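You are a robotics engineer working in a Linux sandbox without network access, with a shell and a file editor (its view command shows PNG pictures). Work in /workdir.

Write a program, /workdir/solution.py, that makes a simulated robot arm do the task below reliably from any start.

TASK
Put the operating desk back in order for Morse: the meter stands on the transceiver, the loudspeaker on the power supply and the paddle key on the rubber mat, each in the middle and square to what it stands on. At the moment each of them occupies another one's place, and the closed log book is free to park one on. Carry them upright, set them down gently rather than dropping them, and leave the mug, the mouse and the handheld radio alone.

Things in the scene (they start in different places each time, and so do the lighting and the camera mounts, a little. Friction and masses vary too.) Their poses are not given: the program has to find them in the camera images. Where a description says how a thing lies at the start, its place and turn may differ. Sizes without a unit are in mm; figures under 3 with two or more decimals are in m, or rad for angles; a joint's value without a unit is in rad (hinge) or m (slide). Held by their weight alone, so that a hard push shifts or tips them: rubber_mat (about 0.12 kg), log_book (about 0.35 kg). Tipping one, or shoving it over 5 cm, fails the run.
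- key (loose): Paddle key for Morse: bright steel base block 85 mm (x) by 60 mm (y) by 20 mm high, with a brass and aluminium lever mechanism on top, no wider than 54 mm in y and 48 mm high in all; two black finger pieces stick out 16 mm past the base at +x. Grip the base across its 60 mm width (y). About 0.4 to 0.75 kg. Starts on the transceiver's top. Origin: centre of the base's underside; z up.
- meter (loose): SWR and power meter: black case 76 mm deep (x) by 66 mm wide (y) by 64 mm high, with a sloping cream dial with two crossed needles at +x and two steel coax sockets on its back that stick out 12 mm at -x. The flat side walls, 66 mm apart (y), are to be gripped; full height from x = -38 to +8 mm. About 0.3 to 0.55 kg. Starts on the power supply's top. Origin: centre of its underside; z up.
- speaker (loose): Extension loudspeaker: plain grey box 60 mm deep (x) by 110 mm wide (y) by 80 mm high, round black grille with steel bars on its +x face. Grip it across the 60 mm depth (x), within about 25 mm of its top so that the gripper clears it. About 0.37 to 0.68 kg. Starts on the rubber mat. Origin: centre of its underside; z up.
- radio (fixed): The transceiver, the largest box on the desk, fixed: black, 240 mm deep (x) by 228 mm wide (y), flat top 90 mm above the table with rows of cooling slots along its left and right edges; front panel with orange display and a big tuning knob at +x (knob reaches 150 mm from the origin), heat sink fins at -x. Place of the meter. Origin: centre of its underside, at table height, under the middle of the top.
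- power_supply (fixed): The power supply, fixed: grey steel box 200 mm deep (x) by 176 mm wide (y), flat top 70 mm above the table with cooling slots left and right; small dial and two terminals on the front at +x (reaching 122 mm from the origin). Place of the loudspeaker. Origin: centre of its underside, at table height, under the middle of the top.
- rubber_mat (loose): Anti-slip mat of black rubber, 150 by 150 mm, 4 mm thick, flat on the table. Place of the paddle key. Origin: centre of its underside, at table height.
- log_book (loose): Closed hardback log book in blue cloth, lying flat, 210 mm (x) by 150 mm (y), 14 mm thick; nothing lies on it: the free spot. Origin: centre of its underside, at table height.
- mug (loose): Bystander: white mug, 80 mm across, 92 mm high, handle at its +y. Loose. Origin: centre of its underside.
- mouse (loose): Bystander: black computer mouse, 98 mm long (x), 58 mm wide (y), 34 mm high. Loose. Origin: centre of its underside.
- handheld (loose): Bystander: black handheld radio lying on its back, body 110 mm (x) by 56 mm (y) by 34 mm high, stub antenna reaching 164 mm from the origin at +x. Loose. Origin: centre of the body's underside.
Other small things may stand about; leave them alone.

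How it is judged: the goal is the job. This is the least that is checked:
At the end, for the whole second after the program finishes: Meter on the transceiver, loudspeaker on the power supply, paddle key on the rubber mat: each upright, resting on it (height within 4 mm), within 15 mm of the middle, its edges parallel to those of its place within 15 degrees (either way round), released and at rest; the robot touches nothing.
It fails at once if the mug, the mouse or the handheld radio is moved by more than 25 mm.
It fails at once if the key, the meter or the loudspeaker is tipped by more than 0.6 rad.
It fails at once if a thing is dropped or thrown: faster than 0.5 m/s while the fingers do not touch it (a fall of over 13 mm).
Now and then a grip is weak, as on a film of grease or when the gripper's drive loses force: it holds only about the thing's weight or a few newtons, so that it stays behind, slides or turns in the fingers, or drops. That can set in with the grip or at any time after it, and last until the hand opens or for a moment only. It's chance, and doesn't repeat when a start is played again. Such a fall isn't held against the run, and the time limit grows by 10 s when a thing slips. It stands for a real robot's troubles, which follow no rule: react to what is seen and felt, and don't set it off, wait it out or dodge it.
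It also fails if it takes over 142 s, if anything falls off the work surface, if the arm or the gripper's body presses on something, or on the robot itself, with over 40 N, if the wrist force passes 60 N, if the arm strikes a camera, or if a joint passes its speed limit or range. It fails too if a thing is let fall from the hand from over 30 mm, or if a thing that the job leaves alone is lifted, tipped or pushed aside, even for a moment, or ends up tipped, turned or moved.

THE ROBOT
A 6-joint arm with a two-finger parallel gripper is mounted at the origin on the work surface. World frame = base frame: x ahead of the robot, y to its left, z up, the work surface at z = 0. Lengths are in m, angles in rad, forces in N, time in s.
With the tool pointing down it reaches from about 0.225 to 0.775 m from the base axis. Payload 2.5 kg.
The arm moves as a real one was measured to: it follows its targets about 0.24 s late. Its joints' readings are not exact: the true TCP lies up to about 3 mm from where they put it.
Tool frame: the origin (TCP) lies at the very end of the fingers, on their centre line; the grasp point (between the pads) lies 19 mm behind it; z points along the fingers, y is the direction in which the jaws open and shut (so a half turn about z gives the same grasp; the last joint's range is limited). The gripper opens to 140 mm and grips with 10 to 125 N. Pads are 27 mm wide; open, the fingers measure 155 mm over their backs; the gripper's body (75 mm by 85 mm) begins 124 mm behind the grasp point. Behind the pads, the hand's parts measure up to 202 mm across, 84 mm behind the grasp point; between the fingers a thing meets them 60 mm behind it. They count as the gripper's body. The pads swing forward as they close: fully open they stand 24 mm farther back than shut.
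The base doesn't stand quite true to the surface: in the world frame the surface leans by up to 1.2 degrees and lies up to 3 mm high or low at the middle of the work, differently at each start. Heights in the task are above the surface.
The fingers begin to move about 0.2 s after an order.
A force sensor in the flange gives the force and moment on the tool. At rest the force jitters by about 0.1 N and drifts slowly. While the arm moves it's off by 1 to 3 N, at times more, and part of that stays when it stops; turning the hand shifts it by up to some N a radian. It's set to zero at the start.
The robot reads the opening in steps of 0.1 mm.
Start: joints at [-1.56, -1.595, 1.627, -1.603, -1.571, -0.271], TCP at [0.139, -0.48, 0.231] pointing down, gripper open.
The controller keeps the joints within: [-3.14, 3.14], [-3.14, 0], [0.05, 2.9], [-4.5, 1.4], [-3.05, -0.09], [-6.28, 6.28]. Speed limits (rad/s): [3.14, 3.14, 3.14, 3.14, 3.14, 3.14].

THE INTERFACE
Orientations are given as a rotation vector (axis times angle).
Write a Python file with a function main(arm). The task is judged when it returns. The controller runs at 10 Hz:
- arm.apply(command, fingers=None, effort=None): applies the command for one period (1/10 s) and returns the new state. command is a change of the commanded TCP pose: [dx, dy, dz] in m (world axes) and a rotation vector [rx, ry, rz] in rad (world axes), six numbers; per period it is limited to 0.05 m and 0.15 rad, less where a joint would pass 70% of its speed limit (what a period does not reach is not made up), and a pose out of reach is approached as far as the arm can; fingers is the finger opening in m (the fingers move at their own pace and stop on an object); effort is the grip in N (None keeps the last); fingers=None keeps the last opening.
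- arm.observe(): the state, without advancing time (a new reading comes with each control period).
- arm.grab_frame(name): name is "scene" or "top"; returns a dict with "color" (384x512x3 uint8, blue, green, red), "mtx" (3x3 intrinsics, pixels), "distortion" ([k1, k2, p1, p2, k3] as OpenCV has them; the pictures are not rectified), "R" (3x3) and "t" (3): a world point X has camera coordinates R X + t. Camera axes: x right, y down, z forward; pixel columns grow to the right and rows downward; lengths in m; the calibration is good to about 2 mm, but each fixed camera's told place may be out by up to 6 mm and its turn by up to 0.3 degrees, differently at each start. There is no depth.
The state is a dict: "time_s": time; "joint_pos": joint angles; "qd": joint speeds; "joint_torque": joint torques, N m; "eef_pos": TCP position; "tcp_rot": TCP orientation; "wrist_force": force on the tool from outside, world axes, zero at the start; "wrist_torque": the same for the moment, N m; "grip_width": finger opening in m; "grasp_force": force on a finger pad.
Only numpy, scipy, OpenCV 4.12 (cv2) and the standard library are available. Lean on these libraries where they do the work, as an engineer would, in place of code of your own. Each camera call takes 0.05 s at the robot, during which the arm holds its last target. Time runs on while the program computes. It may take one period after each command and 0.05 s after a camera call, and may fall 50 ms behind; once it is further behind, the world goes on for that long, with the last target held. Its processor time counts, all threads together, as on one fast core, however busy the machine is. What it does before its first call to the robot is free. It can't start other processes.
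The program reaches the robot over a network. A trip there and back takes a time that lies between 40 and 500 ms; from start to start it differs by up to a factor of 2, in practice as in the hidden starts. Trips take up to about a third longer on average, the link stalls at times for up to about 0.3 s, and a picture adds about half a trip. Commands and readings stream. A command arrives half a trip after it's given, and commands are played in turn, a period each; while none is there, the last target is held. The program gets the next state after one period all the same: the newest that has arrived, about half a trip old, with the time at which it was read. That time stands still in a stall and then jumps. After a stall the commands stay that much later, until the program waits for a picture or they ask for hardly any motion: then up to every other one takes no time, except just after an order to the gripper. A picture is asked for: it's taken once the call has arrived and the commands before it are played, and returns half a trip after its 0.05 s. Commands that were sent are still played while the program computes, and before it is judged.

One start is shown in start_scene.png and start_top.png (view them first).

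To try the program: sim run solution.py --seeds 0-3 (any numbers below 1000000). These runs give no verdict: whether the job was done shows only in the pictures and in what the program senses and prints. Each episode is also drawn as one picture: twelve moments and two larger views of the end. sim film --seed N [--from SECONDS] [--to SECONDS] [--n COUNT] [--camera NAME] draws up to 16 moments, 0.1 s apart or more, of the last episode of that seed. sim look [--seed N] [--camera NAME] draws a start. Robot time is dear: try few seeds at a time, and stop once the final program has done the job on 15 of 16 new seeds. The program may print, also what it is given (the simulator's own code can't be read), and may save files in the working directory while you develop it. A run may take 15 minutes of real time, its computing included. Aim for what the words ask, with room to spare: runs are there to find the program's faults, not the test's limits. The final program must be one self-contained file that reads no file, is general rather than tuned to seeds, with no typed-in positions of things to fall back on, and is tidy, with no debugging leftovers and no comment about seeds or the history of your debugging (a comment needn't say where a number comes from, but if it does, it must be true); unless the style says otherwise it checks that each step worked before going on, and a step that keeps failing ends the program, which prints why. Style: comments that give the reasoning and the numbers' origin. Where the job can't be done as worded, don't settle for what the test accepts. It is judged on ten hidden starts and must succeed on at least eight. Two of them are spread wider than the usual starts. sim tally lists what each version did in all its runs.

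View /workdir/start_scene.png

View /workdir/start_top.png

```bash
cd /workdir; ls -la; sim --help; sim run --help; sim look --help; sim film --help; nproc; python3 -c "import cv2,scipy,numpy;print(cv2.__version__,scipy.__version__,numpy.__version__)"
```

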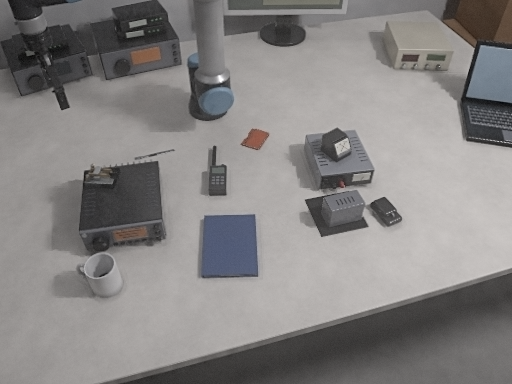

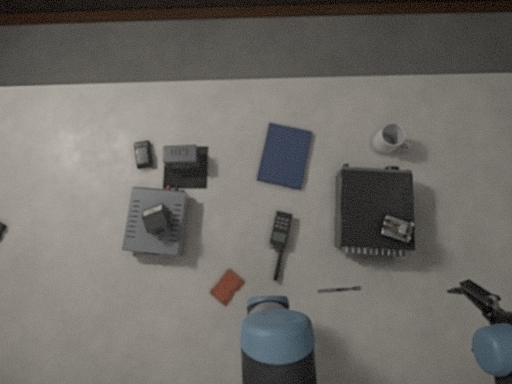

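```text
total 516
drwxr-xr-x  3 agent agent   4096 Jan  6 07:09 .
drwxr-xr-x 23 root  root    4096 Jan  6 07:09 ..
drwxr-xr-x  2 agent agent   4096 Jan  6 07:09 pics
-rw-r--r--  1 agent agent 238259 Jan  1  1970 start_scene.png
-rw-r--r--  1 agent agent 272316 Jan  1  1970 start_top.png
usage: sim [-h] {run,look,film,tally} ...

positional arguments:
  {run,look,film,tally}

options:
  -h, --help            show this help message and exit
usage: sim run [-h] [--seeds SEEDS] [--film] program

positional arguments:
  program

options:
  -h, --help     show this help message and exit
  --seeds SEEDS
  --film
usage: sim look [-h] [--seed SEED] [--camera CAMERA]

options:
  -h, --help       show this help message and exit
  --seed SEED
  --camera CAMERA
usage: sim film [-h] [--seed SEED] [--from START] [--to STOP] [--n N]
                [--camera CAMERA]

options:
  -h, --help       show this help message and exit
  --seed SEED
  --from START
  --to STOP
  --n N
  --camera CAMERA
4
4.12.0 1.16.1 2.3.5
```

```bash
cd /workdir; for s in 0 1 2 3 4 5; do sim look --seed $s; done; ls -la pics; sim tally
```

```text
picture: /workdir/pics/look_1.png
picture: /workdir/pics/look_2.png
picture: /workdir/pics/look_3.png
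picture: /workdir/pics/look_4.png
picture: /workdir/pics/look_5.png
picture: /workdir/pics/look_6.png
total 1472
drwxr-xr-x 2 agent agent   4096 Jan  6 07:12 .
drwxr-xr-x 3 agent agent   4096 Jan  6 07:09 ..
-rw-r--r-- 1 agent agent 248562 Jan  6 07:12 look_1.png
-rw-r--r-- 1 agent agent 242492 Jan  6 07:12 look_2.png
-rw-r--r-- 1 agent agent 251161 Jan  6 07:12 look_3.png
-rw-r--r-- 1 agent agent 252476 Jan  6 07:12 look_4.png
-rw-r--r-- 1 agent agent 248590 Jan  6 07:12 look_5.png
-rw-r--r-- 1 agent agent 244530 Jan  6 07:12 look_6.png
no runs yet
```

```bash
cd /workdir; for s in 0 1 2 3 4 5; do sim look --seed $s --camera top; done; python3 -c "
import cv2,numpy as np
I=[cv2.imread(f'pics/look_{i}.png') for i in range(1,13)]
print([i.shape for i in I])
cv2.imwrite('a.png',np.vstack([np.hstack(I[0:3]),np.hstack(I[3:6])]))
cv2.imwrite('b.png',np.vstack([np.hstack(I[6:9]),np.hstack(I[9:12])]))
"
```

View /workdir/a.png

View /workdir/b.png

```text
picture: /workdir/pics/look_7.png
picture: /workdir/pics/look_8.png
picture: /workdir/pics/look_9.png
picture: /workdir/pics/look_10.png
picture: /workdir/pics/look_11.png
picture: /workdir/pics/look_12.png
[(384, 512, 3), (384, 512, 3), (384, 512, 3), (384, 512, 3), (384, 512, 3), (384, 512, 3), (384, 512, 3), (384, 512, 3), (384, 512, 3), (384, 512, 3), (384, 512, 3), (384, 512, 3)]
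```

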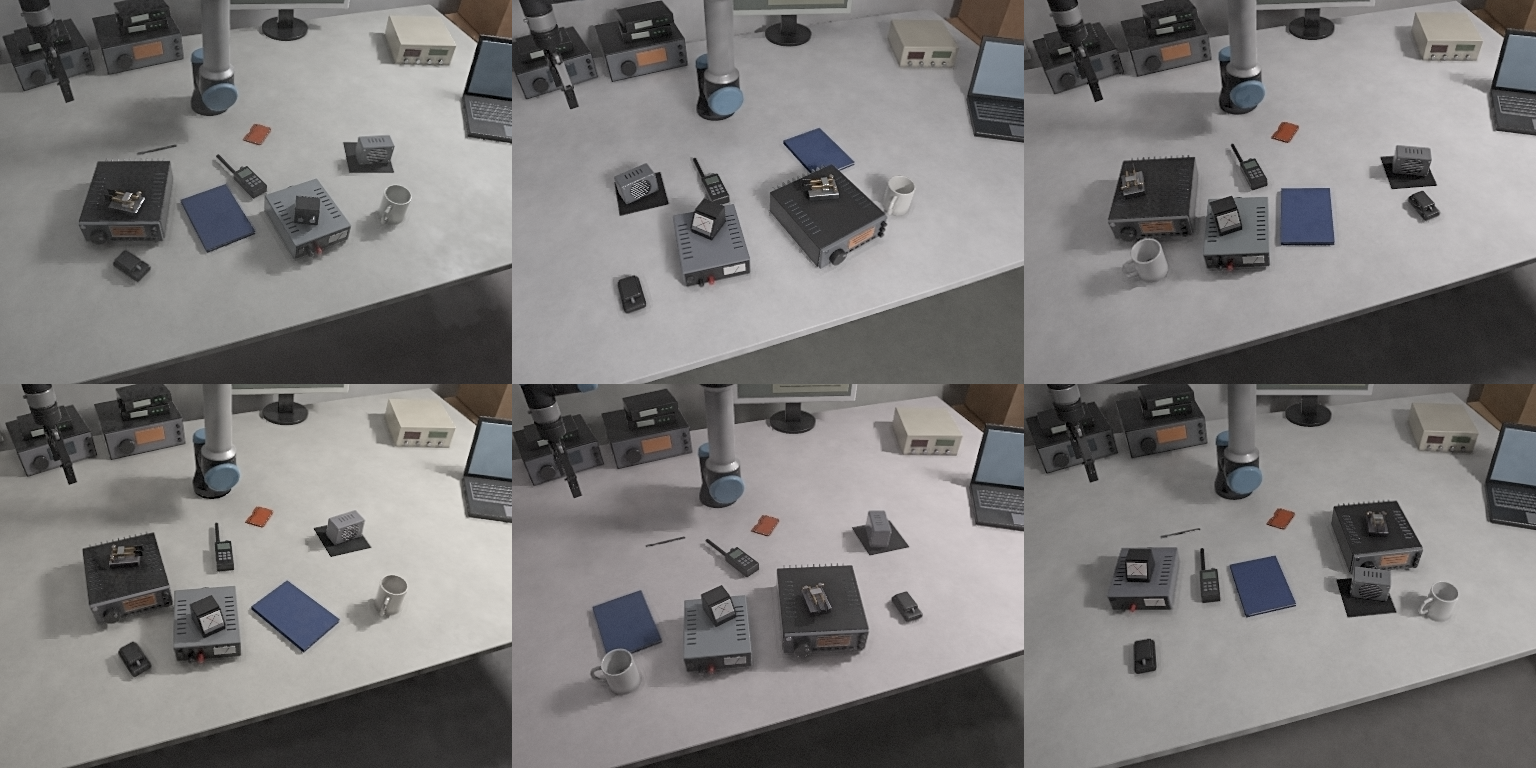

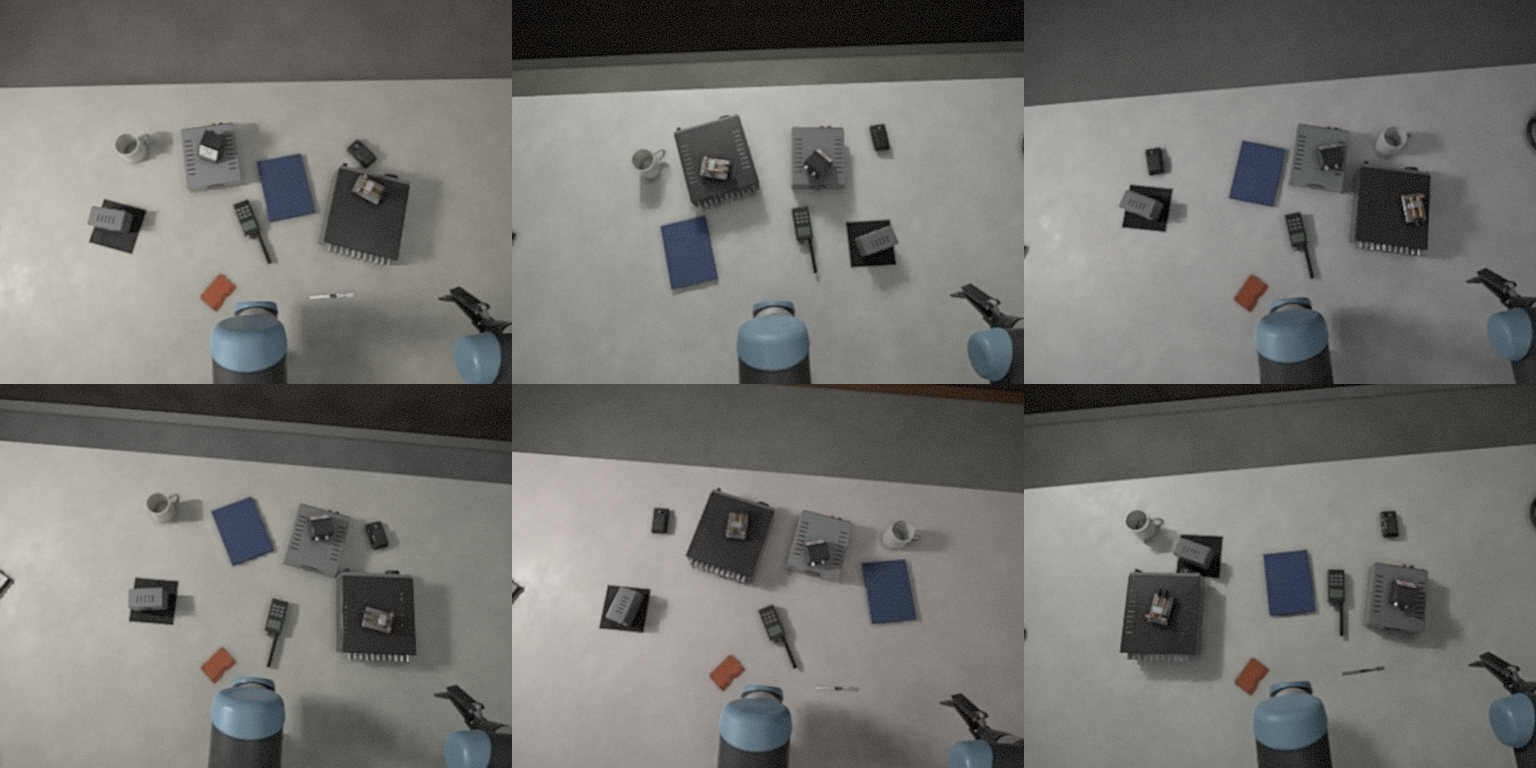

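```bash
cd /workdir; mkdir -p data; cat > cap.py <<'E'
import numpy as np, pickle, time, os
def main(arm):
    s=arm.observe(); out={'s':s,'scene':[],'top':[]}
    for k in range(3):
        for n in ('scene','top'):
            out[n].append(arm.grab_frame(n))
    s2=arm.apply([0]*6)
    print(s); print(s2['time_s'])
    for n in ('scene','top'):
        f=out[n][0]; print(n,{k:np.round(v,4).tolist() for k,v in f.items() if k!='color'}, -np.array(f['R']).T@f['t'])
    n=len(os.listdir('/workdir/data'))
    pickle.dump(out,open(f'/workdir/data/cap_{time.time():.3f}.pkl','wb'))
E
time sim run cap.py --seeds 0-1; ls data
```

```text
seed 0: ran (2.34 s)
  peaks (forces smoothed over 0.04 s; joint_speed as a share of its limit): {'wrist_N': 0.02, 'joint_speed': 0.0}
  printed:
    {'time_s': 0.0, 'joint_pos': array([-1.5603  , -1.5945  ,  1.6272  , -1.6035  , -1.5708  , -0.271308]), 'qd': array([ 0.00110453, -0.00077054, -0.00211318, -0.0013445 , -0.00091201,
           -0.00019529]), 'joint_torque': array([-1.16357898e-01, -2.20844913e+01, -2.37265527e+01, -2.73169138e+00,
           -1.20070885e-02,  2.55571812e-02]), 'eef_pos': array([ 0.13904754, -0.48028558,  0.23119886]), 'tcp_rot': array([ 2.51139344e+00, -1.88745200e+00, -1.06107177e-06]), 'wrist_force': array([0., 0., 0.]), 'wrist_torque': array([-3.94050646e-05, -5.54441848e-04,  3.35387640e-04]), 'grasp_force': 0.0, 'grip_width': 0.13994399999999999}
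    0.975
    scene {'mtx': [[456.174, 0.0, 253.5967], [0.0, 456.174, 187.5254], [0.0, 0.0, 1.0]], 'distortion': [-0.0647, 0.0, 0.0, 0.0, 0.0], 'R': [[0.2806, 0.9597, 0.0151], [0.6992, -0.1936, -0.6882], [-0.6575, 0.2037, -0.7254]], 't': [-0.1694, -0.3101, 1.7573]} [ 1.41985261 -0.2553686   1.06380325]
    top {'mtx': [[365.4008, 0.0, 253.0758], [0.0, 365.4008, 188.7558], [0.0, 0.0, 1.0]], 'distortion': [-0.0144, 0.0, 0.0, 0.0, 0.0], 'R': [[-0.0241, -0.9996, -0.0134], [-0.974, 0.0265, -0.2251], [0.2254, 0.0076, -0.9742]], 't': [0.018, 0.5457, 1.1016]} [ 0.28366399 -0.00487429  1.19629743]
seed 1: ran (2.12 s)
  peaks (forces smoothed over 0.04 s; joint_speed as a share of its limit): {'wrist_N': 0.03, 'joint_speed': 0.0}
  printed:
    {'time_s': 0.0, 'joint_pos': array([-1.5603  , -1.5945  ,  1.6272  , -1.6035  , -1.5708  , -0.271296]), 'qd': array([ 0.00037022,  0.00067011, -0.00204701, -0.00037022,  0.00269048,
            0.00180563]), 'joint_torque': array([  0.46653848, -22.682226  , -23.6612302 ,  -2.69865228,
             0.08986052,   0.05945675]), 'eef_pos': array([ 0.13904754, -0.48028558,  0.23119886]), 'tcp_rot': array([ 2.51138211e+00, -1.88746707e+00, -1.06102323e-06]), 'wrist_force': array([0., 0., 0.]), 'wrist_torque': array([0.0064263 , 0.00428395, 0.0024215 ]), 'grasp_force': 0.0, 'grip_width': 0.13994399999999999}
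    0.775
    scene {'mtx': [[456.174, 0.0, 253.5967], [0.0, 456.174, 187.5254], [0.0, 0.0, 1.0]], 'distortion': [-0.0647, 0.0, 0.0, 0.0, 0.0], 'R': [[0.3066, 0.9518, 0.0014], [0.669, -0.2144, -0.7116], [-0.677, 0.2191, -0.7026]], 't': [-0.1915, -0.2997, 1.7427]} [ 1.43913229 -0.26380643  1.01133796]
    top {'mtx': [[365.4008, 0.0, 253.0758], [0.0, 365.4008, 188.7558], [0.0, 0.0, 1.0]], 'distortion': [-0.0144, 0.0, 0.0, 0.0, 0.0], 'R': [[-0.0386, -0.9992, -0.0082], [-0.9754, 0.0395, -0.2169], [0.2171, -0.0004, -0.9761]], 't': [0.0413, 0.5425, 1.1278]} [0.28590505 0.02034988 1.21889975]
seed 0 drawn, picture: /workdir/pics/film_2_0.png
seed 1 drawn, picture: /workdir/pics/film_2_1.png
2 run
cap_1799219575.289.pkl
cap_1799219575.396.pkl

real	0m4.266s
user	0m0.021s
sys	0m0.008s
```

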